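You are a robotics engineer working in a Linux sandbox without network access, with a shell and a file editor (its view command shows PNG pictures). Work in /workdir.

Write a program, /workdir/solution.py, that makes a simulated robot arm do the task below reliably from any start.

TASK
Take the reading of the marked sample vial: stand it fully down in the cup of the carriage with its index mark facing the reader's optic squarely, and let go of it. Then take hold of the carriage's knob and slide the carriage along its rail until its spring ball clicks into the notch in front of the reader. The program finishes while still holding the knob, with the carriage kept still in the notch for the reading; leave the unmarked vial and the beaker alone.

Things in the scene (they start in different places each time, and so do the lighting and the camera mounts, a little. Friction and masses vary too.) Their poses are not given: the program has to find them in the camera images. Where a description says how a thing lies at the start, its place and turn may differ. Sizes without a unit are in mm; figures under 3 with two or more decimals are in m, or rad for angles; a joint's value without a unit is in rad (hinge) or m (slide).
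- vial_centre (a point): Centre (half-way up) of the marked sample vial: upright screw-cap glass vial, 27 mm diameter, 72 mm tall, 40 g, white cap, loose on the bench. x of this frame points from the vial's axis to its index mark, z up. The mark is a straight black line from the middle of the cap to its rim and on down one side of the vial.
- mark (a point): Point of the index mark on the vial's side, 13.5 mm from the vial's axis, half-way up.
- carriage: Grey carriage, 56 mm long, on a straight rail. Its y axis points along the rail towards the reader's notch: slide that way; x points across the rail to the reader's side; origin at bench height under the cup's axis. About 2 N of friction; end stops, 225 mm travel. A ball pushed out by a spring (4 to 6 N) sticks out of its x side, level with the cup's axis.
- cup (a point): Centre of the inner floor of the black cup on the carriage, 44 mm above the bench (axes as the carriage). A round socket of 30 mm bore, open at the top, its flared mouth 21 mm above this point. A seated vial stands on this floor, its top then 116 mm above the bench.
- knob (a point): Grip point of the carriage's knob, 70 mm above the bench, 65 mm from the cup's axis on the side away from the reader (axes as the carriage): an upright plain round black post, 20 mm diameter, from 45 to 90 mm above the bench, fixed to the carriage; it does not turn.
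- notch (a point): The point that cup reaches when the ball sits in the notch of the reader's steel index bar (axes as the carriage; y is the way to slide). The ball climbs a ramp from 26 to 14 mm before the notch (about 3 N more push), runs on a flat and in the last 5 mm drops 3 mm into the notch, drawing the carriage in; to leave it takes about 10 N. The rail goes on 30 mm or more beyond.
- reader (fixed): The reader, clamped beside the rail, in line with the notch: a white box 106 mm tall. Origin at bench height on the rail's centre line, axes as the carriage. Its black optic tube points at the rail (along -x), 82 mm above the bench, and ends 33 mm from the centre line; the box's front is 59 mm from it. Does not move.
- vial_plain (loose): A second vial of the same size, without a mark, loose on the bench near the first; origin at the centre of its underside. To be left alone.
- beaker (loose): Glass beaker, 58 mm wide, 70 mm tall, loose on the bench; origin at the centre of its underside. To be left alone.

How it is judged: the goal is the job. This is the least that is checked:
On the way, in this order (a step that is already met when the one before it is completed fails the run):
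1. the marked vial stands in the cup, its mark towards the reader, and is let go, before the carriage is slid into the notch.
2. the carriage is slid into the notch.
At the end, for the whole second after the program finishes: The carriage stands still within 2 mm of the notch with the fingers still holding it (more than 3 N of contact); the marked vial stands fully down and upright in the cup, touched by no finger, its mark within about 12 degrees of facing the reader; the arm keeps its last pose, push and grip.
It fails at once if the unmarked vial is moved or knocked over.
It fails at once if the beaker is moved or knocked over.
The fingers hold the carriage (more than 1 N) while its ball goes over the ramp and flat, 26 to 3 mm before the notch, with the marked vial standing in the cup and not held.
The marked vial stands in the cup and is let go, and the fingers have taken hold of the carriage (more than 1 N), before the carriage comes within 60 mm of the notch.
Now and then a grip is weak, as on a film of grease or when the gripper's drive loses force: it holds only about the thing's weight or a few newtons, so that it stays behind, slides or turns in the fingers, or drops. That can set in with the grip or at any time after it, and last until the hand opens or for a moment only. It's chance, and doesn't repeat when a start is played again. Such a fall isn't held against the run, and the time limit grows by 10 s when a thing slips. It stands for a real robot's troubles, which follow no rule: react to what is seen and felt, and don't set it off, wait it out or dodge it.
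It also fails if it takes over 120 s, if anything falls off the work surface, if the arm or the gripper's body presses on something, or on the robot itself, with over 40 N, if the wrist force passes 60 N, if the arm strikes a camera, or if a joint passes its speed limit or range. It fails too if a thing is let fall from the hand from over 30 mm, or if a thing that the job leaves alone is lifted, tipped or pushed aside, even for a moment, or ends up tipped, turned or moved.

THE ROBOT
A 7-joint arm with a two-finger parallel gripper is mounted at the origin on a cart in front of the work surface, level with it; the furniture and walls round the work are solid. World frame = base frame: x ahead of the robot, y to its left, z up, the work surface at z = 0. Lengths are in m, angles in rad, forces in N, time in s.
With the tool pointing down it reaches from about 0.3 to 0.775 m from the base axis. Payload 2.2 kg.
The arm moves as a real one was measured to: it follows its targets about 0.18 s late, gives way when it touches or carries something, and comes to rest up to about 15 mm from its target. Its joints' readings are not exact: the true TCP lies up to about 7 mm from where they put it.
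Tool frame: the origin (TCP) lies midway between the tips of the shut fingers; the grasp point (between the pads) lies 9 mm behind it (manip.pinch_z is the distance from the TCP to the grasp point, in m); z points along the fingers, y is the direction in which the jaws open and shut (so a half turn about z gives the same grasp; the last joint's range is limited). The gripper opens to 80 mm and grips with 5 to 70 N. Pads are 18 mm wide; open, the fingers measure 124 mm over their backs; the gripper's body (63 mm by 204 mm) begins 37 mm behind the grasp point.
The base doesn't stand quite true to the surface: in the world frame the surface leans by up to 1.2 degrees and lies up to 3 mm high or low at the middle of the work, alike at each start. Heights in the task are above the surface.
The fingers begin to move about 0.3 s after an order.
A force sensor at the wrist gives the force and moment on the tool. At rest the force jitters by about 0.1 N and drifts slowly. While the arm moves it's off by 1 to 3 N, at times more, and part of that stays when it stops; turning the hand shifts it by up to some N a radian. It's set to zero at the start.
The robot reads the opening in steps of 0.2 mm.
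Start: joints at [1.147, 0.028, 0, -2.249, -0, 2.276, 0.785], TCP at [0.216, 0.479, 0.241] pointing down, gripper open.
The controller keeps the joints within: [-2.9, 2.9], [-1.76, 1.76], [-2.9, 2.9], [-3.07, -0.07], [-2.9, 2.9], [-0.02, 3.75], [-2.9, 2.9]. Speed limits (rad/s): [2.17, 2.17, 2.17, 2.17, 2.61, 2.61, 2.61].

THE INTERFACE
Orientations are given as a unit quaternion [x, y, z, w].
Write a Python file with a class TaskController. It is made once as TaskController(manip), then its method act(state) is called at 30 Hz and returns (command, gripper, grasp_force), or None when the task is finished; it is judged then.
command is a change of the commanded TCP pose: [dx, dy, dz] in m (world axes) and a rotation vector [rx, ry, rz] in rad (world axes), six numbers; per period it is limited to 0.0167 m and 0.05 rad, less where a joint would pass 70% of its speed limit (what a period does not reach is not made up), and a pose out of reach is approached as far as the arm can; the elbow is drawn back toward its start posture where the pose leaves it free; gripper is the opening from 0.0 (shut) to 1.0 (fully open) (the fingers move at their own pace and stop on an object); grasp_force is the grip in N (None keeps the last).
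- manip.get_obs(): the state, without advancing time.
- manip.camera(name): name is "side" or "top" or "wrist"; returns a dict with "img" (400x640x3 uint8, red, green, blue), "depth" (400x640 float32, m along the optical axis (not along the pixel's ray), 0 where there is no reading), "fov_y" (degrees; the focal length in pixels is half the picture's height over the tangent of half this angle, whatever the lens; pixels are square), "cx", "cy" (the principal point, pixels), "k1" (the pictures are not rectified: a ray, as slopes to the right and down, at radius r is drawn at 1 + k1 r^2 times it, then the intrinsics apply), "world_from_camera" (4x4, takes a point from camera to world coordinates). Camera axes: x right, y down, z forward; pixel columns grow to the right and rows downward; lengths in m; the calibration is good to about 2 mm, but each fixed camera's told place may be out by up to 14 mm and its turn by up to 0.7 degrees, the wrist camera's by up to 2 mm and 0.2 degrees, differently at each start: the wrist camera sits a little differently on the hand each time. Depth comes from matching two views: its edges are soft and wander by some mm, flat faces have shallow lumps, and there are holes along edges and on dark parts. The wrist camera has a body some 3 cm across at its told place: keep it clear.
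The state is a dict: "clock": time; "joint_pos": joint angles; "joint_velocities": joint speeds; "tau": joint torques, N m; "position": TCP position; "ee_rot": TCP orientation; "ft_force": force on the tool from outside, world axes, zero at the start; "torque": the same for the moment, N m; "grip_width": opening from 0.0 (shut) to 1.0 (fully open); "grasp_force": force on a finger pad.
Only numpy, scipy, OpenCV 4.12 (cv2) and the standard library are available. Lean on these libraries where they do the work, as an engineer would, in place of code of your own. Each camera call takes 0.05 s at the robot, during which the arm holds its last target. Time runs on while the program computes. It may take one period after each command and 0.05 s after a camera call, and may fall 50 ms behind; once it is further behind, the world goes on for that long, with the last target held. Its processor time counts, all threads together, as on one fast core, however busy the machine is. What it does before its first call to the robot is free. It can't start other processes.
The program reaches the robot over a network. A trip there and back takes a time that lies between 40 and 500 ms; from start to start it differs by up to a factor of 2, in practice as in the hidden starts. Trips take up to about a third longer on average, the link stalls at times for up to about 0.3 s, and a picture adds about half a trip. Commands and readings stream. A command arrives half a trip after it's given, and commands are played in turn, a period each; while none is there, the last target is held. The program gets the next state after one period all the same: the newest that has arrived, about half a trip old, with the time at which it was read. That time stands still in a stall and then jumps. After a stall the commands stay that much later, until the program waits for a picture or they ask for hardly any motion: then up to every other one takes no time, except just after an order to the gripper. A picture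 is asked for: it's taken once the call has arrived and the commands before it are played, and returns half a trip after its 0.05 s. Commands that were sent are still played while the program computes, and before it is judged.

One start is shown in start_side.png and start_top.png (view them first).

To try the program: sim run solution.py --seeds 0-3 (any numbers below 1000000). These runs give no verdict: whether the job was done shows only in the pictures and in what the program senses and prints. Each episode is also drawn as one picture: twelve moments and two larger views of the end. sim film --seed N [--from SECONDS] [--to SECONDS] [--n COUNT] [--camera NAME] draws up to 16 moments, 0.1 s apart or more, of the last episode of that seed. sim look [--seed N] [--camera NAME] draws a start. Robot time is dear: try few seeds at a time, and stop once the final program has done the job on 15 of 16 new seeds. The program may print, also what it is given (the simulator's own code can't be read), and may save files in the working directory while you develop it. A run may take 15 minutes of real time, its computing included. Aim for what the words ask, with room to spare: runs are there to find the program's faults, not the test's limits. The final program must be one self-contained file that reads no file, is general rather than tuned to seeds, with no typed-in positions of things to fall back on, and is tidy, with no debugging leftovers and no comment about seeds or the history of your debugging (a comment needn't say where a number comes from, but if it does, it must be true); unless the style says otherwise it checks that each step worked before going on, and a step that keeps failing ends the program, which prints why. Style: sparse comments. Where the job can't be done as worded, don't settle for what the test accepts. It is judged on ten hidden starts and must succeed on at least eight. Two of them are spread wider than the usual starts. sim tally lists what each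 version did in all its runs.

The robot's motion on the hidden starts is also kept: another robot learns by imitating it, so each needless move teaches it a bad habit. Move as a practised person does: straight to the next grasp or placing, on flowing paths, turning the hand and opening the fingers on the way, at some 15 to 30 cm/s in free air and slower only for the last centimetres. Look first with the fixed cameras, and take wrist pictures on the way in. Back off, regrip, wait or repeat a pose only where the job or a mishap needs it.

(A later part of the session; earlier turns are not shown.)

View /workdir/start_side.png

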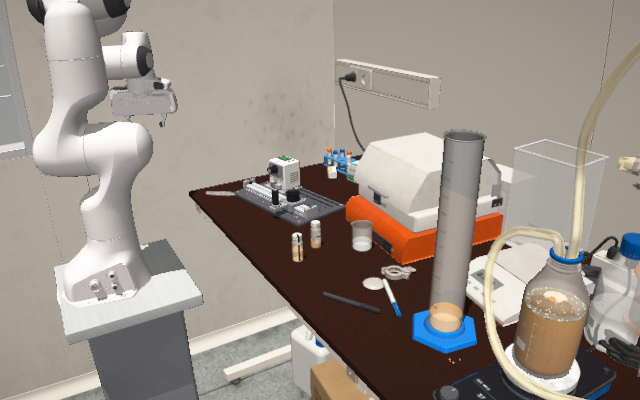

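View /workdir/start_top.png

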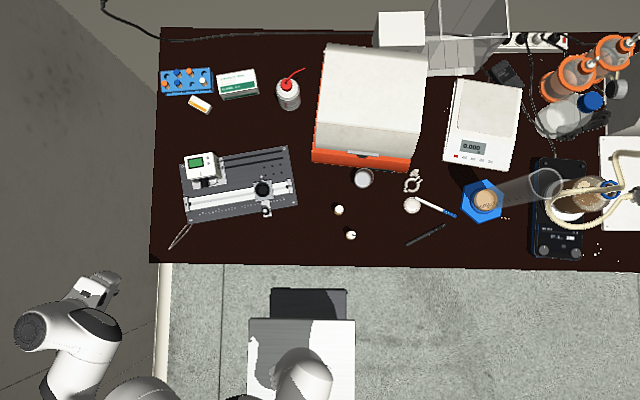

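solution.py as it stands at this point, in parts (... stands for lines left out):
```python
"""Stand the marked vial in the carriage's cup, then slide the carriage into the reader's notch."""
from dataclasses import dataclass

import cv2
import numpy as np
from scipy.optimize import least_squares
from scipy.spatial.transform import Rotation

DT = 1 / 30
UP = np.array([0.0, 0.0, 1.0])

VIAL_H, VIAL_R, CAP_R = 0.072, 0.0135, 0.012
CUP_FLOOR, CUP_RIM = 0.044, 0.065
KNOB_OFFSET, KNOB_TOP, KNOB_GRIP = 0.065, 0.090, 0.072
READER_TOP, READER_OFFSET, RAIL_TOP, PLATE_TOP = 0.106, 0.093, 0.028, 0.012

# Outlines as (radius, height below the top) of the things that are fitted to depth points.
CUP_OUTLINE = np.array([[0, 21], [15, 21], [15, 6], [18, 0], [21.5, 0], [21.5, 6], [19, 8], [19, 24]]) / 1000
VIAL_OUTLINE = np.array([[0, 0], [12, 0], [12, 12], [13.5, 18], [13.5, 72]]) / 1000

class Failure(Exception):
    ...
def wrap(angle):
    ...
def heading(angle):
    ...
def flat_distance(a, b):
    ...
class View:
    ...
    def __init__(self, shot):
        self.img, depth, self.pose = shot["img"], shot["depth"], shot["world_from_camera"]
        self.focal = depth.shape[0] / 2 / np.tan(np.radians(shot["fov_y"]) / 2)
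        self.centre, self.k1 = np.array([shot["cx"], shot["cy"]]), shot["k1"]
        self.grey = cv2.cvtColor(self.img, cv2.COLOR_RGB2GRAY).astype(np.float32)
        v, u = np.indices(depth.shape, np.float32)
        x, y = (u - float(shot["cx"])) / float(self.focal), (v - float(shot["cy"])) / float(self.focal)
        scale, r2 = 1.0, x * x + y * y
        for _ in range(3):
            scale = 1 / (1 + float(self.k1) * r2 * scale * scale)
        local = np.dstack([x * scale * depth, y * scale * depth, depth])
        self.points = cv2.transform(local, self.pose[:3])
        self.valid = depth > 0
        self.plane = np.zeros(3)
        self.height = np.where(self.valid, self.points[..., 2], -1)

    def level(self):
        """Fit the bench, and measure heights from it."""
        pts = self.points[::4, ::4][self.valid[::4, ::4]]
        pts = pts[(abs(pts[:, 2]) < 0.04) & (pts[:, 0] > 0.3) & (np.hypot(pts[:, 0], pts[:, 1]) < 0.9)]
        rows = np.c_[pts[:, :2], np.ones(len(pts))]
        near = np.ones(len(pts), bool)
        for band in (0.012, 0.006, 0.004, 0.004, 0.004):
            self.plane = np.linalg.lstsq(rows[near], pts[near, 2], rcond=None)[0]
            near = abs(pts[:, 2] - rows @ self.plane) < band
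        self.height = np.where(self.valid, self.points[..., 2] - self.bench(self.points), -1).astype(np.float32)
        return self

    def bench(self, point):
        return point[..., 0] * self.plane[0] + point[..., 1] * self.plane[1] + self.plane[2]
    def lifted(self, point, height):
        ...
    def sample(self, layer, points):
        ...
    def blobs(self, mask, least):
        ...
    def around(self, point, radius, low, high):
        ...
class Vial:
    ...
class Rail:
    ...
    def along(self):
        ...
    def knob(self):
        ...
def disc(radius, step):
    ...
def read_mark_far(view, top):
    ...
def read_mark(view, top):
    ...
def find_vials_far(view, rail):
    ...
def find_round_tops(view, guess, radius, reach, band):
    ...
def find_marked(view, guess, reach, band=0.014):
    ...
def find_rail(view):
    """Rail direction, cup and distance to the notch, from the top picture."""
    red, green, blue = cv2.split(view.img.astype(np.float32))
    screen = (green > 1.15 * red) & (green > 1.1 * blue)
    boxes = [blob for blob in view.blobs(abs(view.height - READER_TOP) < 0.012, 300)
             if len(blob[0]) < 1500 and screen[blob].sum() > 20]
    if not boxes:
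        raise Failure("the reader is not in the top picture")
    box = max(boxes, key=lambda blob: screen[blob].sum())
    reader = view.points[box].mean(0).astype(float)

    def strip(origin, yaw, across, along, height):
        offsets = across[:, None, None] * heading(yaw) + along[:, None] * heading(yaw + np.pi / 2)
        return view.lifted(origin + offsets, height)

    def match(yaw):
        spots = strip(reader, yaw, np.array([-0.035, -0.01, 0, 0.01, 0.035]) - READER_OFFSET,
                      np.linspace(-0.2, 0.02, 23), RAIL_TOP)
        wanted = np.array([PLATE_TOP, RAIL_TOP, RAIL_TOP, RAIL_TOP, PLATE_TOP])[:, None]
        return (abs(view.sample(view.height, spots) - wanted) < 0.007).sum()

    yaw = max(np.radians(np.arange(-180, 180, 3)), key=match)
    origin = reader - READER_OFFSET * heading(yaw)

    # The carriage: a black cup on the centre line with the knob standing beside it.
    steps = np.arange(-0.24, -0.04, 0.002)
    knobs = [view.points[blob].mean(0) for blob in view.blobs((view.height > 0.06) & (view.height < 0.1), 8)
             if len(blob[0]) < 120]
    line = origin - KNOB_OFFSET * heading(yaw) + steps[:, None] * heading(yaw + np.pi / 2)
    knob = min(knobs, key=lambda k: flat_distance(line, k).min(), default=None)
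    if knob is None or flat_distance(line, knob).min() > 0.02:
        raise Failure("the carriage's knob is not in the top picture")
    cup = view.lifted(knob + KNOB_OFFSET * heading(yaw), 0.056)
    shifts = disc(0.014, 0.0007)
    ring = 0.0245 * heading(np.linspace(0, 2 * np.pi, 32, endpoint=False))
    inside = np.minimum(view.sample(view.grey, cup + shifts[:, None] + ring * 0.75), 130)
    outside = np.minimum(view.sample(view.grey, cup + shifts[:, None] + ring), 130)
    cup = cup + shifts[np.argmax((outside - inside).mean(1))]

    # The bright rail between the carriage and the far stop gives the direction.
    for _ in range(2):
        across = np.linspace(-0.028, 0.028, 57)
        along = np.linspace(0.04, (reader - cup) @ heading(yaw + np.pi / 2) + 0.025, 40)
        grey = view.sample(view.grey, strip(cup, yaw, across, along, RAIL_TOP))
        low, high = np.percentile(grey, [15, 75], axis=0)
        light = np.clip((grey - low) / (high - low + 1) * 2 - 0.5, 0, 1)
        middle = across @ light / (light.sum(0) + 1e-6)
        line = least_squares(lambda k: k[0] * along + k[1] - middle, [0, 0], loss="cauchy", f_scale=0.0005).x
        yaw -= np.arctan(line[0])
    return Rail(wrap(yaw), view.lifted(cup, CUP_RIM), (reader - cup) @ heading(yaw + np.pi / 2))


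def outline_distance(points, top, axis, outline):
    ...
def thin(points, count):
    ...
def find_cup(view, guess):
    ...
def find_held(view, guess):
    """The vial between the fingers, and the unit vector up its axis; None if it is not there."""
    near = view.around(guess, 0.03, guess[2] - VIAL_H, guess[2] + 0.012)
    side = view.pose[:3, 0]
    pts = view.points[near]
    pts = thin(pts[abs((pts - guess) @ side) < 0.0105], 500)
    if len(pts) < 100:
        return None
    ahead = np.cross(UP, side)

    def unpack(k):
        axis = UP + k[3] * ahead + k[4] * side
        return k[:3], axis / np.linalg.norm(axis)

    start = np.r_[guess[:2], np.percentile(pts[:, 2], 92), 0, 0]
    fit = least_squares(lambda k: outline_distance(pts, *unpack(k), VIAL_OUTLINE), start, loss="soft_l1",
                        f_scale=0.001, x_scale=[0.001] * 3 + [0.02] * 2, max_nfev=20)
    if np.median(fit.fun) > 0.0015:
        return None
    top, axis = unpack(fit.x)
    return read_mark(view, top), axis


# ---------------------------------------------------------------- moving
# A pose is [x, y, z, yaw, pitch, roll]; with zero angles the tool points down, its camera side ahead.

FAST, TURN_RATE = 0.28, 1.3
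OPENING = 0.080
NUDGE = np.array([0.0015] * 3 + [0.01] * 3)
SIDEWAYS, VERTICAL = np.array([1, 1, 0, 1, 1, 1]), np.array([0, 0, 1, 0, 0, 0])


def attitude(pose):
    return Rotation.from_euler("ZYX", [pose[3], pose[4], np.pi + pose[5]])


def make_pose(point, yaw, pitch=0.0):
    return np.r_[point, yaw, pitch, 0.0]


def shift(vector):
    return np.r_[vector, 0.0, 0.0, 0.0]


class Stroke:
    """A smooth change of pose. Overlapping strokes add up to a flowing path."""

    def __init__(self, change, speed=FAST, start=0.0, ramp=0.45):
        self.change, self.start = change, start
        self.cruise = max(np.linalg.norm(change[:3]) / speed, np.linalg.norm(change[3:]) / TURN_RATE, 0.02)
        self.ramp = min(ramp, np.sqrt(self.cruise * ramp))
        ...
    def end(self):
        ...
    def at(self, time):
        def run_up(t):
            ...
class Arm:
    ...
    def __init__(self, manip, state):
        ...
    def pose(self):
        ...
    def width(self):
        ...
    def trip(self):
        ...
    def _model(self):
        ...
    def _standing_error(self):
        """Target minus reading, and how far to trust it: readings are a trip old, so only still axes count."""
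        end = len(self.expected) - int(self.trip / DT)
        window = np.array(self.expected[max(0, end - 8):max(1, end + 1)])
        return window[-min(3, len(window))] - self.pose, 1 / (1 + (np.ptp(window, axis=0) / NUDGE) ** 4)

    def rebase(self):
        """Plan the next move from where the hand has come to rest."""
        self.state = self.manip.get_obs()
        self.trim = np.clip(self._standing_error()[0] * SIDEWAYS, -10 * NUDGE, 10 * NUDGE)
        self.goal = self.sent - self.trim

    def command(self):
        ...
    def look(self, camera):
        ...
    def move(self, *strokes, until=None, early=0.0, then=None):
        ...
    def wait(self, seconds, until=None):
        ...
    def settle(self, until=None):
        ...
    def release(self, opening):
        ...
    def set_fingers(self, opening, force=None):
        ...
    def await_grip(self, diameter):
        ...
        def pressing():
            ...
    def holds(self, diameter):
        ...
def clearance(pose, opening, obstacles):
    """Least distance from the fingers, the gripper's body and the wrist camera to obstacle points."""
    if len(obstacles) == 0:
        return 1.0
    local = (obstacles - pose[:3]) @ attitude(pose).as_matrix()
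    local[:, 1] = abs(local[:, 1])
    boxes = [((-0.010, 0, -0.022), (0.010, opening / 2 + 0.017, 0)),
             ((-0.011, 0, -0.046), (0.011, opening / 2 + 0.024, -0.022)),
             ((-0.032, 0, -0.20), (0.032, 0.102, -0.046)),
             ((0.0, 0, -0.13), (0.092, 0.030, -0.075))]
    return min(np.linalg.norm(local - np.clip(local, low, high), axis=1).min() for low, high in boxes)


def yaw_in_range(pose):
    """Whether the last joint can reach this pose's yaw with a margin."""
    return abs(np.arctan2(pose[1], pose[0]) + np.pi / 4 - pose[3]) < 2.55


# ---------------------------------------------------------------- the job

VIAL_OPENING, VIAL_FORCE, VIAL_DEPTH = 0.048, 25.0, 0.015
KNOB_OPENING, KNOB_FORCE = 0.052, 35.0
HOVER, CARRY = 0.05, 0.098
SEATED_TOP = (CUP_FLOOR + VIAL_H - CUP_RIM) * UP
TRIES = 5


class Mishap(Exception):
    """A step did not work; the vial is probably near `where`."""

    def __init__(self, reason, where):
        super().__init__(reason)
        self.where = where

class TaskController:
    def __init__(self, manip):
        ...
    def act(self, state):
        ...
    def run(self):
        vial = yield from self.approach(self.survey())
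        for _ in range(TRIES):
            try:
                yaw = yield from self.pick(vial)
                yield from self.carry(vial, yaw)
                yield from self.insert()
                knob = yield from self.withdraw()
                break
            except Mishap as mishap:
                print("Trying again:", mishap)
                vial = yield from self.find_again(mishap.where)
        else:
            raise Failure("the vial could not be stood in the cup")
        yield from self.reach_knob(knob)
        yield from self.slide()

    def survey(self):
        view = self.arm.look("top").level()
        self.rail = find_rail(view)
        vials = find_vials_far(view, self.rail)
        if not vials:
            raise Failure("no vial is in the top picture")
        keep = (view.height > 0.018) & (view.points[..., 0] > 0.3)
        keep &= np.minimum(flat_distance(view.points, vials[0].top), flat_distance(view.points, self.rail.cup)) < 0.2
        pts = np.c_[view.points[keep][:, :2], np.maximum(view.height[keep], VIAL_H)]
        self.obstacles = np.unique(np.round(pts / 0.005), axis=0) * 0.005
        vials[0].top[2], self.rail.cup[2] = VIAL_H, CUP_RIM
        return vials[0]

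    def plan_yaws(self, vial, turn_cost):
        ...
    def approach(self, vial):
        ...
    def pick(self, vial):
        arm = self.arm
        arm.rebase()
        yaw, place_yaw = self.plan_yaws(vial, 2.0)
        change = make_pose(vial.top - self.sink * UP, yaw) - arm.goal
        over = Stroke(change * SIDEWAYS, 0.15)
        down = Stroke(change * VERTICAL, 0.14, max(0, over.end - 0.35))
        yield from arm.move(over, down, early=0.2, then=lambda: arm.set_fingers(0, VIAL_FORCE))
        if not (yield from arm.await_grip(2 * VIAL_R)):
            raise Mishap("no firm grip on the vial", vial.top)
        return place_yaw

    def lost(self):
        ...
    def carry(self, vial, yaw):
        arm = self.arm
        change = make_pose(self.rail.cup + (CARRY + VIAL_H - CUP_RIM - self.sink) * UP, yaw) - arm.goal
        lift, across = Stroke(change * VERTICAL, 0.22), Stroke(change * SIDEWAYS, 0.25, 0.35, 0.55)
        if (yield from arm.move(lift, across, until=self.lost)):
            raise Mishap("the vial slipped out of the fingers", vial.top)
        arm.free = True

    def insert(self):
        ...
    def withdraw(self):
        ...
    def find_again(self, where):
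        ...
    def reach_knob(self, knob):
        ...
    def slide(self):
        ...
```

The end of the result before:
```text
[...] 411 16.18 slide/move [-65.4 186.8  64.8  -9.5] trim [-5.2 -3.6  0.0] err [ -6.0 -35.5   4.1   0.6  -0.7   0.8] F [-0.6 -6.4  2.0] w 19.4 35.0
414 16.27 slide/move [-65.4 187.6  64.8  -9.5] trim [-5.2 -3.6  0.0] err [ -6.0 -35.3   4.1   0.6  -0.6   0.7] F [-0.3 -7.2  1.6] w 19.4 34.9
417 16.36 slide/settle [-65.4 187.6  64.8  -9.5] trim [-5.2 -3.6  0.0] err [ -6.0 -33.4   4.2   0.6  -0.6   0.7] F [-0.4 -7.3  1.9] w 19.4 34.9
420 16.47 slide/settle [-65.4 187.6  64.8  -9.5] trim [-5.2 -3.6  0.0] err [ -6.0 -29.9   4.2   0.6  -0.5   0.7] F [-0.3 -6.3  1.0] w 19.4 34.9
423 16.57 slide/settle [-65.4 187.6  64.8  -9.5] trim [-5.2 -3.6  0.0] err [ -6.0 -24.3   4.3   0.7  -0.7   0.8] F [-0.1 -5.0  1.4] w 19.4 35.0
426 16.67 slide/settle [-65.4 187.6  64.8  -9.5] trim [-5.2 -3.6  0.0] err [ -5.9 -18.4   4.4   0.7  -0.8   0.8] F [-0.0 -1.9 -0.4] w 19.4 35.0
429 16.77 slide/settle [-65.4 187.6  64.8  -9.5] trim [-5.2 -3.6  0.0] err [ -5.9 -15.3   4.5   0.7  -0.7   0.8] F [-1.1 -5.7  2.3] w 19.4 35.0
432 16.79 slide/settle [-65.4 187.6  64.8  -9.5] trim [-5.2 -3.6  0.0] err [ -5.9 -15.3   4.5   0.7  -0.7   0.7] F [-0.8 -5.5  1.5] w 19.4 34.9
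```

```bash
cd /workdir; python - <<'E'
s=open('p_see.py').read()
s=s.replace("from scipy.spatial.transform","from scipy.spatial import cKDTree\nfrom scipy.spatial.transform")
s=s.replace("KNOB_OFFSET, KNOB_TOP, KNOB_GRIP = 0.065, 0.090, 0.072","KNOB_OFFSET, KNOB_TOP, KNOB_GRIP, KNOB_R = 0.065, 0.090, 0.070, 0.010")
s=s.replace('''    steps = np.arange(-0.24, -0.04, 0.002)
''','''    steps = np.arange(-0.24, -0.04, 0.002)
''')
s=s.replace('''    return read_mark(view, top), axis
''','''    return read_mark(view, top), axis


def find_lying(view, known):
    """Middle of a vial on its side and the heading of its cap; None if there is none apart from known things."""
    low = (view.height > 0.019) & (view.height < 0.048)
    low[low] = cKDTree(known[:, :2]).query(view.points[low][:, :2], distance_upper_bound=0.005)[0] > 0.005
    for blob in view.blobs(cv2.morphologyEx(low.astype(np.uint8), cv2.MORPH_CLOSE, np.ones((5, 5))), 400):
        pts, colour = view.points[blob][low[blob]].astype(float), view.img[blob][low[blob]].astype(float)
        axes = np.linalg.eigh(np.cov(pts[:, :2].T))[1]
        local = pts[:, :2] @ axes
        least, most = np.percentile(local, [1, 99], axis=0)
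        width, length = most - least
        if 0.014 < width < 0.034 and 0.052 < length < 0.082:
            centre = (least + most) / 2
            amber = (colour[:, 0] - colour[:, 2]) / (colour[:, 0] + 20)
            to_cap = axes[:, 1] * -np.sign((local[:, 1] - centre[1]) @ (amber - amber.mean()))
            return np.r_[axes @ centre, np.percentile(pts[:, 2], 85) - VIAL_R], np.arctan2(to_cap[1], to_cap[0])
    return None
''')
open('p_see.py','w').write(s)
E
cat > p_move.py <<'E'


# ---------------------------------------------------------------- moving
# A pose is [x, y, z, yaw, pitch, roll]; with zero angles the tool points down, its camera side ahead.

FAST, TURN_RATE, FULL_OPENING = 0.28, 1.3, 0.080
NUDGE = np.array([0.0015] * 3 + [0.01] * 3)
SIDEWAYS, VERTICAL = np.array([1, 1, 0, 1, 1, 1]), np.array([0, 0, 1, 0, 0, 0])
CAMERA_PLACE = np.array([0.0739, 0.0107, -0.0923])
CAMERA_TURN = Rotation.from_euler("ZX", [90, -20.11], degrees=True).as_matrix()


def attitude(pose):
    return Rotation.from_euler("ZYX", [pose[3], pose[4], np.pi + pose[5]])


def shift(vector):
    return np.r_[vector, 0.0, 0.0, 0.0]


def hand_in(view):
    """TCP position and tool axes at the moment of a wrist picture."""
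    axes = view.pose[:3, :3] @ CAMERA_TURN.T
    return view.pose[:3, 3] - axes @ CAMERA_PLACE, axes


def clearance(pose, opening, obstacles):
    """Least distance from the fingers, the gripper's body and the wrist camera to obstacle points."""
    if len(obstacles) == 0:
        return 1.0
    local = (obstacles - pose[:3]) @ attitude(pose).as_matrix()
    local[:, 1] = abs(local[:, 1])
    boxes = [((-0.010, 0, -0.022), (0.010, opening / 2 + 0.017, 0)),
             ((-0.011, 0, -0.046), (0.011, opening / 2 + 0.024, -0.022)),
             ((-0.032, 0, -0.20), (0.032, 0.102, -0.046)),
             ((0.0, 0, -0.13), (0.092, 0.030, -0.075))]
    return min(np.linalg.norm(local - np.clip(local, low, high), axis=1).min() for low, high in boxes)


def yaw_in_range(pose):
    """Whether the last joint can reach this pose's yaw with a margin."""
    return abs(np.arctan2(pose[1], pose[0]) + np.pi / 4 - pose[3]) < 2.55 - 0.3 * abs(pose[4])


class Stroke:
    """A smooth change of pose. Overlapping strokes add up to a flowing path."""

    def __init__(self, change, speed=FAST, start=0.0, ramp=0.45):
        self.change, self.start = change, start
        self.cruise = max(np.linalg.norm(change[:3]) / speed, np.linalg.norm(change[3:]) / TURN_RATE, 0.02)
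        self.ramp = min(ramp, np.sqrt(self.cruise * ramp))
        self.cruise = max(self.cruise, self.ramp)
        self.end = start + self.cruise + self.ramp

    def at(self, time):
        def run_up(t):
            part = np.clip(t / self.ramp, 0, 1)
            return self.ramp * (part ** 3 - part ** 4 / 2) + max(t - self.ramp, 0)
        time -= self.start
        return self.change * (run_up(time) - run_up(time - self.cruise)) / self.cruise


class Arm:
    """Follows a goal pose, adding a trim that cancels the arm's standing error while it is in free air."""

    def __init__(self, manip, state):
        self.manip, self.state = manip, state
        self.goal = np.zeros(6)
        self.goal = self.pose
        self.sent = self.goal.copy()
        self.lagged, self.expected = self.sent.copy(), [self.sent.copy()]
        self.trim, self.free = np.zeros(6), True
        self.trips = [0.3]
        self.opening, self.force = FULL_OPENING, 20.0

    @property
    def pose(self):
        angles = (Rotation.from_quat(self.state["ee_rot"]) * Rotation.from_euler("x", np.pi)).as_euler("ZYX")
        angles[0] = self.goal[3] + wrap(angles[0] - self.goal[3])
        return np.r_[self.state["position"], angles]

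    @property
    def width(self):
        return self.state["grip_width"] * FULL_OPENING

    @property
    def trip(self):
        return float(np.median(self.trips))

    def _predict(self):
        self.lagged += 0.26 * (self.sent - self.lagged)
        self.expected.append(self.expected[-1] + 0.26 * (self.lagged - self.expected[-1]))

    def _standing_error(self):
        """Target minus reading, and how far to trust it: readings are a trip old, so only still axes count."""
        end = len(self.expected) - int(self.trip / DT)
        window = np.array(self.expected[max(0, end - 8):max(1, end + 1)])
        return window[-min(3, len(window))] - self.pose, 1 / (1 + (np.ptp(window, axis=0) / NUDGE) ** 4)

    def rebase(self):
        """Plan the next move from where the hand has come to rest."""
        self.state = self.manip.get_obs()
        self.trim = np.clip(self._standing_error()[0] * SIDEWAYS, -10 * NUDGE, 10 * NUDGE)
        self.goal = self.sent - self.trim

    def drop_trim(self, direction):
        self.trim -= shift(direction * (self.trim[:3] @ direction))
        self.goal, self.free = self.sent - self.trim, False

    def command(self):
        if self.free:
            error, trust = self._standing_error()
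            self.trim = np.clip(self.trim + 0.08 * trust * SIDEWAYS * (error - self.trim), -10 * NUDGE, 10 * NUDGE)
        change = self.goal + self.trim - self.sent
        change[:3] /= max(1, np.linalg.norm(change[:3]) / 0.016)
        change[3:] /= max(1, np.linalg.norm(change[3:]) / 0.048)
        turn = (attitude(self.sent + change) * attitude(self.sent).inv()).as_rotvec()
        self.sent = self.sent + change
        self._predict()
        return np.r_[change[:3], turn], self.opening / FULL_OPENING, self.force

    def look(self, camera):
        shot = self.manip.camera(camera)
        before, self.state = self.state["clock"], self.manip.get_obs()
        spent = self.state["clock"] - before
        self.trips.append(np.clip((spent - 0.05) / 1.5, 0.04, 0.5))
        for _ in range(round(spent / DT)):
            self._predict()
        return View(shot)

    def move(self, *strokes, until=None, close=None, early=0.0):
        """Play strokes; brake and return True once `until` holds. `close` shuts the fingers `early` s before the end."""
        origin, end = self.goal.copy(), max(stroke.end for stroke in strokes)
        time, rate, stopped = 0.0, 1.0, False
        while time < end and rate > 0:
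            stopped = stopped or (until is not None and until())
            rate -= 0.125 * stopped
            time += rate * DT
            self.goal = origin + sum(stroke.at(time) for stroke in strokes)
            if close and time >= end - early:
                self.opening, self.force = 0.0, close
            yield
        return stopped

    def wait(self, seconds, until):
        for _ in range(round(seconds / DT)):
            if until():
                return True
            yield
        return False

    def steady(self, reading, tolerance, after=0.0):
        """A test for `wait`: true once `after` s have passed and the reading has stopped changing."""
        trail = []

        def test():
            trail.append((self.state["clock"], reading()))
            old = [value for clock, value in trail if clock < trail[-1][0] - 0.15]
            return len(trail) * DT > after and bool(old) and np.linalg.norm(old[-1] - trail[-1][1]) < tolerance
        return test

    def settle(self):
        yield from self.wait(2.5, self.steady(lambda: self.state["position"], 0.0004, self.trip + 0.2))

    def release(self, opening):
        held, self.opening = self.width, opening
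        if not (yield from self.wait(2.5, lambda: self.width > min(held + 0.002, opening - 0.002))):
            raise Failure("the fingers do not open")

    def holds(self, diameter):
        return abs(self.width - diameter) < 0.005 and self.state["grasp_force"] > 0.4 * self.force

    def await_grip(self, diameter):
        """Wait for the closing fingers to stop; True if they firmly hold something of this size."""
        self.free = False
        stopped = self.steady(lambda: self.width, 0.0005)
        yield from self.wait(2.0, lambda: self.holds(diameter) or self.width < diameter - 0.008
                             or (stopped() and self.state["grasp_force"] > 0.3))
        return self.holds(diameter)


E
cat > p_job.py <<'E'
# ---------------------------------------------------------------- the job

VIAL_OPENING, VIAL_FORCE, VIAL_DEPTH = 0.048, 25.0, 0.015
KNOB_OPENING, KNOB_FORCE = 0.056, 35.0
HOVER, CARRY = 0.05, 0.098
SEATED_TOP = (CUP_FLOOR + VIAL_H - CUP_RIM) * UP
MARK_TOLERANCE = np.radians(7)
READING_LEAD = 0.005  # how far the TCP reading runs ahead of the carriage while pushing it
PUSH_LEAD = 0.010  # a target this far past the notch pushes with some 4 N
TRIES = 5


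class Mishap(Exception):
    """A step did not work; the vial is probably near `where`."""

    def __init__(self, reason, where):
        super().__init__(reason)
        self.where = where


class TaskController:
    def __init__(self, manip):
        self.manip, self.arm, self.job = manip, None, None
        self.sink = VIAL_DEPTH + manip.pinch_z
        self.rail = self.obstacles = self.home = self.knob = None
        self.normal = UP

    def act(self, state):
        if self.arm is None:
            self.arm, self.job = Arm(self.manip, state), self.run()
        self.arm.state = state
        try:
            next(self.job)
        except StopIteration:
            return None
        except Failure as failure:
            print("Stopped:", failure)
            return None
        return self.arm.command()

    def run(self):
        yield from self.load_vial(self.survey())
        for _ in range(TRIES):
            yield from self.reach_knob()
            if (yield from self.slide()):
                return
            print("Trying again: the fingers missed the knob")
            yield from self.arm.release(KNOB_OPENING)
            yield from self.view_carriage()
        raise Failure("the fingers keep missing the knob")

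    def load_vial(self, guess):
        vial, where = (yield from self.approach(guess)), guess.top
        for _ in range(TRIES):
            try:
                vial = vial or (yield from self.find_again(where))
                yaw = yield from self.pick(vial)
                if self.seated(vial):
                    yield from self.turn_in_cup(yaw)
                else:
                    yield from self.carry(yaw)
                    yield from self.insert()
                self.check_vial((yield from self.view_carriage()))
                return
            except Mishap as mishap:
                print("Trying again:", mishap)
                vial, where = None, mishap.where
        raise Failure("the vial could not be stood in the cup")

    def pose(self, point, yaw, pitch=0.0):
        """A tool pose square to the bench, apart from the given pitch."""
        return np.r_[point, yaw, pitch + self.normal @ heading(yaw), -self.normal @ heading(yaw + np.pi / 2)]

    # ------------------------------------------------------------ the vial

    def survey(self):
        view = self.arm.look("top").level()
        self.rail = find_rail(view)
        vials = find_vials_far(view, self.rail)
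        if not vials:
            raise Failure("no vial is in the top picture")
        # Glass reads too low from afar, so whatever stands on the bench counts as at least vial high.
        keep = (view.height > 0.018) & (view.points[..., 0] > 0.3)
        keep &= np.minimum(flat_distance(view.points, vials[0].top), flat_distance(view.points, self.rail.cup)) < 0.35
        cells = np.round(np.c_[view.points[keep][:, :2], np.maximum(view.height[keep], VIAL_H)] / 0.005)
        self.obstacles = np.unique(cells, axis=0) * 0.005
        vials[0].top[2], self.rail.cup[2] = VIAL_H, CUP_RIM
        return vials[0]

    def plan_yaws(self, vial, turn_cost):
        """Hand yaws at the grasp and at the cup: clear of neighbours, and ending near the knob's yaw."""
        gap = flat_distance(self.obstacles, vial.top)
        near = self.obstacles[(gap > 0.026) & (gap < 0.13)]
        tall = self.obstacles[(self.obstacles[:, 2] > 0.12) & (flat_distance(self.obstacles, self.rail.cup) < 0.13)]
        now, options = self.arm.goal[3], []
        for yaw in now + np.radians(np.arange(-300, 301, 6)):
            end = self.rail.yaw + wrap(yaw - vial.mark)
            for end in (end, end - np.sign(end - self.rail.yaw) * 2 * np.pi):
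                options.append((turn_cost * abs(yaw - now) + 0.4 * abs(end - yaw) + abs(end - self.rail.yaw), yaw, end))
        best = (np.inf, None, None)
        for cost, yaw, end in sorted(options):
            if cost > best[0]:
                break
            grasp = self.pose(vial.top - self.sink * UP, yaw)
            place = self.pose(self.rail.cup + SEATED_TOP - self.sink * UP, end)
            if yaw_in_range(grasp) and yaw_in_range(place):
                room = min(clearance(grasp, VIAL_OPENING, near), clearance(place, KNOB_OPENING, tall))
                best = min(best, (cost + 500 * max(0, 0.016 - room), yaw, end))
        return best[1:]

    def approach(self, guess):
        arm = self.arm
        yaw, _ = self.plan_yaws(guess, 0.1)
        arm.opening = VIAL_OPENING
        yield from arm.move(Stroke(self.pose(guess.top + HOVER * UP, yaw) - arm.goal, ramp=0.6))
        view = arm.look("wrist").level()
        self.normal = np.r_[np.clip(-view.plane[:2], -0.02, 0.02), 1]
        for top in find_round_tops(view, guess.top, CAP_R, 0.05, 0.014)[:1]:
            self.obstacles += top - guess.top
            self.rail.cup += top - guess.top
        vial = find_marked(view, guess.top, 0.15)
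        self.home = (vial or guess).top
        if vial:
            self.obstacles = self.obstacles[flat_distance(self.obstacles, vial.top) > 0.026]
        return vial

    def pick(self, vial):
        arm = self.arm
        arm.rebase()
        yaw, place_yaw = self.plan_yaws(vial, 2.0)
        change = self.pose(vial.top - self.sink * UP, yaw) - arm.goal
        over = Stroke(change * SIDEWAYS, 0.2)
        down = Stroke(change * VERTICAL, 0.15, max(0, over.end - 0.35))
        yield from arm.move(over, down, close=VIAL_FORCE, early=0.2)
        yield from self.secure(vial.top)
        return place_yaw

    def secure(self, where):
        """Check the grip on the vial; a weak one is renewed on the spot."""
        arm = self.arm
        for _ in range(3):
            if (yield from arm.await_grip(2 * VIAL_R)):
                return
            if abs(arm.width - 2 * VIAL_R) > 0.005:
                break
            print("Gripping again: the grip on the vial is weak")
            yield from arm.release(2 * VIAL_R + 0.012)
            arm.opening = 0.0
            yield from arm.wait(0.4 + arm.trip, lambda: False)
        raise Mishap("no firm grip on the vial", where)

    def lost(self):
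        return self.arm.width < 0.018

    def keep_hold(self, *strokes):
        """Move with the vial in the hand."""
        where = []

        def lost():
            where.append(self.arm.pose[:3])
            return self.lost()
        if (yield from self.arm.move(*strokes, until=lost)):
            raise Mishap("the vial slipped out of the fingers", where[-1])

    def carry(self, yaw):
        change = self.pose(self.rail.cup + (CARRY + VIAL_H - CUP_RIM - self.sink) * UP, yaw) - self.arm.goal
        yield from self.keep_hold(Stroke(change * VERTICAL, 0.22), Stroke(change * SIDEWAYS, 0.25, 0.35, 0.55))

    def find_seat(self):
        """The hand pose that stands the vial in the cup, from one picture of both; None if the cup is not seen."""
        arm = self.arm
        view = arm.look("wrist")
        if self.lost():
            raise Mishap("the vial slipped out of the fingers", self.rail.cup)
        cup = find_cup(view, self.rail.cup)
        if cup is None:
            return None
        self.rail.cup = cup
        tcp, axes = hand_in(view)
        nominal = Vial(tcp - self.sink * axes[:, 2], 0.0, 0.0), -axes[:, 2]
        vial, axis = find_held(view, nominal[0].top) or nominal
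        yaw = arm.goal[3]
        if vial.contrast > 0.5:
            yaw += wrap(np.arctan2(axes[1, 0], axes[0, 0]) - yaw + self.rail.yaw - vial.mark)
        seat = self.pose(cup - (CUP_RIM - CUP_FLOOR) * UP, yaw, -np.arcsin(axis @ axes[:, 0]))
        seat[:3] -= attitude(seat).apply((vial.top - VIAL_H * axis - tcp) @ axes)
        return seat

    def insert(self):
        arm = self.arm
        for _ in range(3):
            seat = self.find_seat()
            if seat is None:
                continue
            arm.rebase()
            arm.free = True
            change = seat - arm.goal
            over = Stroke(change * SIDEWAYS, 0.1)
            down = Stroke(shift((change[2] + 0.026) * UP), 0.1, max(0, over.end - 0.4))
            # The vial is not pressed on to the floor: pressed, it rolls round as the fingers open.
            enter = Stroke(shift(-0.0265 * UP), 0.045, down.end - 0.2, 0.2)
            yield from self.keep_hold(over, down, enter)
            if (yield from arm.wait(1.5, lambda: arm.pose[2] < seat[2] + 0.008)):
                arm.free = False
                yield from arm.release(KNOB_OPENING)
                return
            print("Trying again: the vial stopped on the cup's rim")
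            yield from self.keep_hold(Stroke(shift((CARRY - CUP_FLOOR) * UP), 0.15))
        raise Failure("the cup is not seen, or the vial does not go into it")

    def turn_in_cup(self, yaw):
        arm = self.arm
        arm.rebase()
        yield from self.keep_hold(Stroke(self.pose(arm.goal[:3] + 0.002 * UP, yaw) - arm.goal))
        yield from arm.settle()
        yield from arm.release(KNOB_OPENING)

    def seated(self, vial):
        error = vial.top - self.rail.cup - SEATED_TOP
        return np.hypot(*error[:2]) < 0.012 and abs(error[2]) < 0.004

    def check_vial(self, view):
        top = self.rail.cup + SEATED_TOP
        vial = find_marked(view, top, 0.03)
        if vial is None or not self.seated(vial):
            raise Mishap("the vial is not standing fully down in the cup", top)
        error = wrap(vial.mark - self.rail.yaw)
        print('seated', np.round((vial.top-top)*1e3,1), round(np.degrees(error),1))  # DEV
        if abs(error) > MARK_TOLERANCE:
            raise Mishap(f"the mark is {np.degrees(error):.0f} degrees off", top)

    # ------------------------------------------------------------ after a mishap

    def look_down_on(self, where, height):
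        arm = self.arm
        arm.opening, arm.free = VIAL_OPENING, True
        pose = self.pose(np.r_[where[:2], height], arm.goal[3])
        change = pose - arm.goal
        rise = Stroke(change * VERTICAL, 0.2)
        yield from arm.move(rise, Stroke(change * SIDEWAYS, start=0.4 if arm.goal[2] < 0.13 else 0.0))
        return arm.look("wrist").level()

    def find_again(self, where):
        """Find the marked vial, looking from higher up each time; stand it up if it has fallen over."""
        middle = (self.home + self.rail.cup) / 2
        for spot, height in ((where, 0.165), (where, 0.25), (middle, 0.32)):
            view = yield from self.look_down_on(spot, height)
            vial = (find_marked(view, self.rail.cup + SEATED_TOP + 0.005 * UP, 0.04)
                    or find_marked(view, view.lifted(spot, VIAL_H + 0.004), 0.3))
            if vial:
                return vial
            lying = find_lying(view, self.obstacles)
            if lying:
                yield from self.stand_up(view, *lying)
                raise Mishap("the vial had fallen over and has been stood up", self.home)
        raise Failure("the marked vial cannot be found")

    def stand_up(self, view, middle, to_cap):
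        """Grip the lying vial with the hand aslant, swing it upright and set it down where it first stood."""
        arm = self.arm
        for _ in range(TRIES):
            view = yield from self.look_down_on(middle, 0.165)
            lying = find_lying(view, self.obstacles)
            if lying is None:
                raise Mishap("the fallen vial has rolled away", middle)
            moved, (middle, to_cap) = flat_distance(lying[0], middle), lying
            if moved < 0.005:
                break
        else:
            raise Failure("the fallen vial keeps rolling")
        seen = thin(view.points[(view.height > 0.008) & (view.height < 0.12)], 3000)
        seen = seen[outline_distance(seen, middle + VIAL_H / 2 * heading(to_cap), heading(to_cap), VIAL_OUTLINE) > 0.009]
        things = np.r_[seen, self.obstacles[self.obstacles[:, 2] > 0.12]]
        grasp, stand = self.plan_swing(middle + 0.014 * heading(to_cap) + 0.002 * UP, to_cap, things)

        arm.rebase()
        back = shift(attitude(grasp).apply([0, 0, -0.07]))
        change = grasp + back - arm.goal
        over = Stroke(change * SIDEWAYS)
        down = Stroke(change * VERTICAL, 0.15, max(0, over.end - 0.3))
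        yield from arm.move(over, down, Stroke(-back, 0.08, down.end - 0.2))
        yield from arm.settle()
        yield from arm.move(Stroke((grasp - arm.pose) * VERTICAL, 0.05), close=VIAL_FORCE)
        yield from self.secure(middle)
        lift = Stroke(shift((0.13 - arm.goal[2]) * UP), 0.2)
        swing = Stroke((stand - arm.goal) * SIDEWAYS, 0.2, lift.end - 0.3)
        lower = Stroke(shift((stand[2] - 0.13 + 0.01) * UP), 0.12, swing.end - 0.1)
        arm.free = True
        yield from self.keep_hold(lift, swing, lower)
        force = arm.state["ft_force"][2]
        yield from arm.settle()
        force = arm.state["ft_force"][2]
        yield from arm.move(Stroke(shift(-0.02 * UP), 0.008, ramp=0.2), until=lambda: arm.state["ft_force"][2] > force + 2)
        yield from arm.move(Stroke((arm.pose - arm.goal) * VERTICAL, 0.05))
        arm.free = False
        yield from arm.release(VIAL_OPENING)
        yield from arm.move(Stroke(shift(attitude(stand).apply([0, 0, -0.06])), 0.12))

    def plan_swing(self, grip, to_cap, things):
        """The roomiest poses for gripping a lying vial and, a quarter turn later, for standing it."""
        def slanted(point, yaw, pitch):
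            pose = self.pose(point, yaw, pitch)
            return pose + shift(attitude(pose).apply([0, 0, self.manip.pinch_z]))

        def roomiest(poses):
            near = things[flat_distance(things, poses[0]) < 0.22] if poses else things
            scored = [(min(clearance(pose, VIAL_OPENING, near), 0.025) - 0.002 * abs(pose[3] - self.arm.goal[3]), i)
                      for i, pose in enumerate(poses) if yaw_in_range(pose)]
            if not scored or clearance(poses[max(scored)[1]], VIAL_OPENING, near) < 0.003:
                raise Failure("there is no room to stand the fallen vial up")
            return poses[max(scored)[1]]

        grasp = roomiest([slanted(grip, to_cap + half_turns * np.pi, np.radians(slant))
                          for half_turns in range(-2, 3) for slant in ((-45, -30) if half_turns % 2 else (30,))])
        pitch = grasp[4] - self.normal @ heading(grasp[3])
        spot = self.home - (VIAL_H / 2 - 0.016) * UP
        return grasp, roomiest([slanted(spot, yaw, pitch - np.sign(pitch) * np.pi / 2)
                                for yaw in np.radians(np.arange(-120, 211, 15))])

    # ------------------------------------------------------------ the carriage

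    def view_carriage(self):
        """Draw the open fingers back to just above the knob, and take a picture of it and of the cup."""
        arm, rail = self.arm, self.rail
        arm.free = True
        change = self.pose(rail.knob + 0.016 * UP + 0.008 * heading(rail.yaw), rail.yaw) - arm.goal
        turn = Stroke(change * [0, 0, 1, 1, 1, 1], 0.1)
        out = Stroke(change * [1, 1, 0, 0, 0, 0], 0.15, max(0, abs(change[3]) - 0.25) / TURN_RATE)
        yield from arm.move(turn, out)
        view = arm.look("wrist")
        self.knob = (find_round_tops(view, rail.knob, 0.009, 0.03, 0.01) or [rail.knob])[0]
        return view

    def reach_knob(self):
        arm = self.arm
        arm.rebase()
        # Sticking across the rail comes loose as the hand goes down, so it is not trimmed out.
        arm.drop_trim(heading(self.rail.yaw))
        change = self.pose(self.knob - (KNOB_TOP - KNOB_GRIP + self.manip.pinch_z) * UP, self.rail.yaw) - arm.goal
        yield from arm.move(Stroke(change * SIDEWAYS, 0.1), Stroke(change * VERTICAL, 0.12), close=KNOB_FORCE, early=0.3)

    def gap(self):
        """How far the carriage is from the notch; the knob lags when it forces weak fingers apart."""
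        lag = max(0, self.arm.width / 2 - KNOB_R)
        return self.rail.travel + READING_LEAD + (self.rail.cup - self.arm.pose[:3]) @ self.rail.along + lag

    def push_to(self, past, until=None):
        """Move the target along the rail to `past` beyond the notch, slowly over the last stretch."""
        arm, along = self.arm, self.rail.along
        way = self.rail.travel + READING_LEAD + past + (self.rail.cup - arm.sent[:3]) @ along
        slow = np.clip(way, -0.035, 0.035)
        fast = Stroke(shift(along * (way - slow)), 0.16)
        creep = Stroke(shift(along * slow), 0.04, max(0, fast.end - 0.45), 0.3)
        yield from arm.move(fast, creep, until=until)
        yield from arm.settle()

    def slide(self):
        """Slide the carriage into the notch. False if the knob is not between the fingers."""
        arm, lead = self.arm, PUSH_LEAD
        yield from arm.await_grip(2 * KNOB_R)
        for _ in range(2 * TRIES):
            if arm.width < KNOB_R:
                return False
            if not arm.holds(2 * KNOB_R):
                yield from self.regrip_knob()
                continue
            yield from self.push_to(lead, until=lambda: not arm.holds(2 * KNOB_R))
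            gap = self.gap()
            print('gap', round(gap*1e3,1), 'lead', round((arm.sent - arm.pose)[:3] @ self.rail.along*1e3,1))  # DEV
            if not arm.holds(2 * KNOB_R):
                continue
            if abs(gap) < 0.004:
                return True
            print(f"Trying again: the carriage stopped {gap * 1000:.0f} mm before the notch")
            lead += np.clip(gap, -0.004, 0.004)
            if gap < 0:
                yield from self.push_to(-0.02)
        raise Failure("the carriage does not stay in the notch")

    def regrip_knob(self):
        print("Gripping again: the grip on the knob is weak")
        arm = self.arm
        if 0.004 < self.gap() < 0.03:
            yield from self.push_to(-0.045)
        centre = Stroke(shift(self.rail.along * ((arm.pose - arm.sent)[:3] @ self.rail.along)), 0.05)
        arm.opening = min(FULL_OPENING, arm.width + 0.014)
        yield from arm.move(centre)
        yield from arm.wait(2.0, lambda: arm.width > arm.opening - 0.003)
        arm.opening = 0.0
        yield from arm.await_grip(2 * KNOB_R)
E
cat > mk.sh <<'E'
cat p_see.py p_move.py p_job.py | grep -v '# DEV' > solution.py; cat p_see.py p_move.py p_job.py tail.py > dev.py
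E
sh mk.sh; python -c "
exec(open('solution.py').read()); print(CAMERA_TURN.round(4))"
```

```text
[[ 0.     -0.939  -0.3438]
 [ 1.      0.      0.    ]
 [ 0.     -0.3438  0.939 ]]
```

```bash
cd /workdir; python - <<'E'
s=open('p_see.py').read()
s=s.replace('''            near = abs(pts[:, 2] - rows @ self.plane) < band
        self.height''','''            near = abs(pts[:, 2] - rows @ self.plane) < band
        return self.levelled_as(self.plane)

    def levelled_as(self, plane):
        self.plane = plane
        self.height''')
s=s.replace("near = np.ones(len(pts), bool)\n        for band in (0.012, 0.006,","near = pts[:, 2] < np.median(pts[:, 2]) + 0.005\n        for band in (0.008, 0.006,")
open('p_see.py','w').write(s)
s=open('p_job.py').read()
s=s.replace('''            arm.opening = 0.0
            yield from arm.wait(0.4 + arm.trip, lambda: False)
''','''            arm.opening = 0.0
''')
s=s.replace('''        force = arm.state["ft_force"][2]
        yield from arm.settle()
''','''        yield from arm.settle()
''')
s=s.replace("stand_up(view, *lying)","stand_up(lying[0])").replace("def stand_up(self, view, middle, to_cap)","def stand_up(self, middle)")
s=s.replace('''        arm.opening, arm.free = VIAL_OPENING, True
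        pose = self.pose(np.r_[where[:2], height], arm.goal[3])
        change = pose - arm.goal
''','''        if arm.holds(2 * VIAL_R):
            yield from arm.release(VIAL_OPENING)
        arm.opening, arm.free = VIAL_OPENING, True
        change = self.pose(np.r_[where[:2], height], arm.goal[3]) - arm.goal
''')
s=s.replace('''        return arm.look("wrist").level()''','''        return arm.look("wrist").levelled_as(self.plane)''')
s=s.replace("self.normal = np.r_[np.clip(-view.plane[:2], -0.02, 0.02), 1]","self.plane = view.plane")
s=s.replace("self.normal = UP","self.plane = np.zeros(3)").replace("self.home = self.knob = None","self.home = self.knob = self.notch = None")
s=s.replace('''        return np.r_[point, yaw, pitch + self.normal @ heading(yaw), -self.normal @ heading(yaw + np.pi / 2)]''','''        slope = np.clip(self.plane, -0.02, 0.02)
        return np.r_[point, yaw, pitch - slope @ heading(yaw), slope @ heading(yaw + np.pi / 2)]''')
s=s.replace("pitch = grasp[4] - self.normal @ heading(grasp[3])","pitch = grasp[4] - self.pose(grip, grasp[3])[4]")
s=s.replace('''        yield from self.load_vial(self.survey())
''','''        yield from self.load_vial(self.survey())
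        self.notch = self.knob @ self.rail.along + self.rail.travel + READING_LEAD
''')
s=s.replace('''            yield from self.arm.release(KNOB_OPENING)
            yield from self.view_carriage()
''','''            self.rail.cup += self.rail.along * ((self.arm.pose[:3] - self.rail.cup) @ self.rail.along)
            yield from self.arm.release(KNOB_OPENING)
            yield from self.view_carriage()
''')
s=s.replace("return self.rail.travel + READING_LEAD + (self.rail.cup - self.arm.pose[:3]) @ self.rail.along + lag","return self.notch - self.arm.pose[:3] @ self.rail.along + lag")
s=s.replace("way = self.rail.travel + READING_LEAD + past + (self.rail.cup - arm.sent[:3]) @ along","way = self.notch + past - arm.sent[:3] @ along")
s=s.replace("arm, lead = self.arm, PUSH_LEAD","arm, lead, last_gap = self.arm, PUSH_LEAD, np.inf")
s=s.replace('''            if abs(gap) < 0.004:
                return True
            print(f"Trying again: the carriage stopped {gap * 1000:.0f} mm before the notch")
            lead += np.clip(gap, -0.004, 0.004)
            if gap < 0:
                yield from self.push_to(-0.02)
''','''            # Off the expected place it counts only if a harder push does not move it.
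            if abs(gap) < 0.004 or (abs(gap) < 0.009 and abs(gap - last_gap) < 0.001):
                return True
            print(f"Pushing again: the carriage stopped {gap * 1000:.0f} mm before the notch")
            lead, last_gap = 0.017 - np.clip(gap, -0.009, 0.0) - (gap if 0 < gap < 0.009 else 0), gap
            if gap < -0.009:
                yield from self.push_to(-0.02)
                lead, last_gap = PUSH_LEAD / 2, np.inf
''')
s=s.replace("lead, last_gap = 0.017 - np.clip(gap, -0.009, 0.0) - (gap if 0 < gap < 0.009 else 0), gap","lead, last_gap = HARD_LEAD - (gap if abs(gap) < 0.009 else 0), gap")
s=s.replace("PUSH_LEAD = 0.010  # a target this far past the notch pushes with some 4 N","PUSH_LEAD, HARD_LEAD = 0.010, 0.017  # the soft arm pushes with some 4 N and 7 N when its target is this far ahead")
open('p_job.py','w').write(s)
E
sh mk.sh; cat > t7.py <<'E'
exec(open('solution.py').read())
import pickle,sys,glob
np.set_printoptions(precision=1,suppress=True,linewidth=200)
for f in glob.glob('data/r*.pkl'):
    log,pics,rail=pickle.load(open(f,'rb'))
    print([View(c).level().plane*1e3 for n,c,i in pics[:4]])
E
python t7.py; sim run dev.py --seeds 1,5-9
```

```text
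[array([ 5.2, 18.5, -0.2]), array([ 6.8,  0.8, -5. ]), array([13.1,  4.2, -5.4]), array([14. ,  8.2, -5.4])]
[array([-3.8,  6.7, 11.3]), array([ 1.7, -2.9, -3.8]), array([14.4,  9.6, -5. ]), array([15.3, 12.9, -5.6])]
[array([-2.3, 24.5, -3.4]), array([12.2,  4.7, -5.5]), array([14.3,  7.3, -5.7]), array([13.7,  9.6, -5.2])]
[array([-3.9, 15.9,  0.6]), array([12.3,  4. , -6.7]), array([13.6,  9.5, -6.4]), array([14.4, 11.9, -6.4])]
[array([-6.5, 18.1, -6.4]), array([ 9. ,  1.5, -6.8]), array([13.6,  7. , -7.5]), array([13.7, 10.2, -7.4])]
seed 1: ran (20.46 s, 0.34 s of it while the program computed)
  peaks (forces smoothed over 0.04 s; joint_speed as a share of its limit): {'wrist_N': 6.87, 'joint_speed': 0.4}
  printed:
    seated [0.1 0.5 0.2] -2.5
    gap 0.6 lead 10.6
    log 378432 t 17.8667 trips [0.3  0.21 0.4  0.34 0.38]
seed 5: ran (25.82 s, 0.14 s of it while the program computed)
  peaks (forces smoothed over 0.04 s; joint_speed as a share of its limit): {'wrist_N': 8.42, 'joint_speed': 0.64}
  printed:
    Trying again: the vial slipped out of the fingers
    seated [-0.6 -0.8  0.2] 0.0
    gap -2.0 lead 8.0
    log 359249 t 23.2833 trips [0.3  0.31 0.45 0.47 0.41 0.38]
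seed 6: ran (22.37 s, 0.24 s of it while the program computed)
  peaks (forces smoothed over 0.04 s; joint_speed as a share of its limit): {'wrist_N': 6.73, 'joint_speed': 0.58}
  printed:
    seated [-0.1 -1.6 -0.5] 0.5
    gap -1.9 lead 8.1
    log 363506 t 19.775 trips [0.3  0.2  0.38 0.33 0.44]
seed 7: ran (18.94 s, 0.33 s of it while the program computed)
  peaks (forces smoothed over 0.04 s; joint_speed as a share of its limit): {'wrist_N': 6.7, 'joint_speed': 0.26}
  printed:
    seated [-0.4  0.4  0.6] -0.7
    gap -1.4 lead 8.6
    log 377738 t 16.3667 trips [0.3  0.26 0.37 0.36 0.5 ]
seed 8: ran (19.64 s, 0.27 s of it while the program computed)
  peaks (forces smoothed over 0.04 s; joint_speed as a share of its limit): {'wrist_N': 6.19, 'joint_speed': 0.3}
  printed:
    seated [-0.8 -0.2  0.5] -0.9
    gap -1.7 lead 8.3
    log 357944 t 17.0667 trips [0.3  0.26 0.47 0.42 0.45]
seed 9: ran (21.97 s, 0.38 s of it while the program computed)
  peaks (forces smoothed over 0.04 s; joint_speed as a share of its limit): {'wrist_N': 8.37, 'joint_speed': 0.51}
  printed:
    seated [-1.7 -2.5  0.5] 2.2
    gap -1.5 lead 8.5
    log 361920 t 19.3667 trips [0.3  0.28 0.37 0.33 0.41]
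seed 1 drawn, picture: /workdir/pics/film_14_1.png
seed 5 drawn, picture: /workdir/pics/film_14_5.png
seed 6 drawn, picture: /workdir/pics/film_14_6.png
seed 7 drawn, picture: /workdir/pics/film_14_7.png
seed 8 drawn, picture: /workdir/pics/film_14_8.png
seed 9 drawn, picture: /workdir/pics/film_14_9.png
6 run
```

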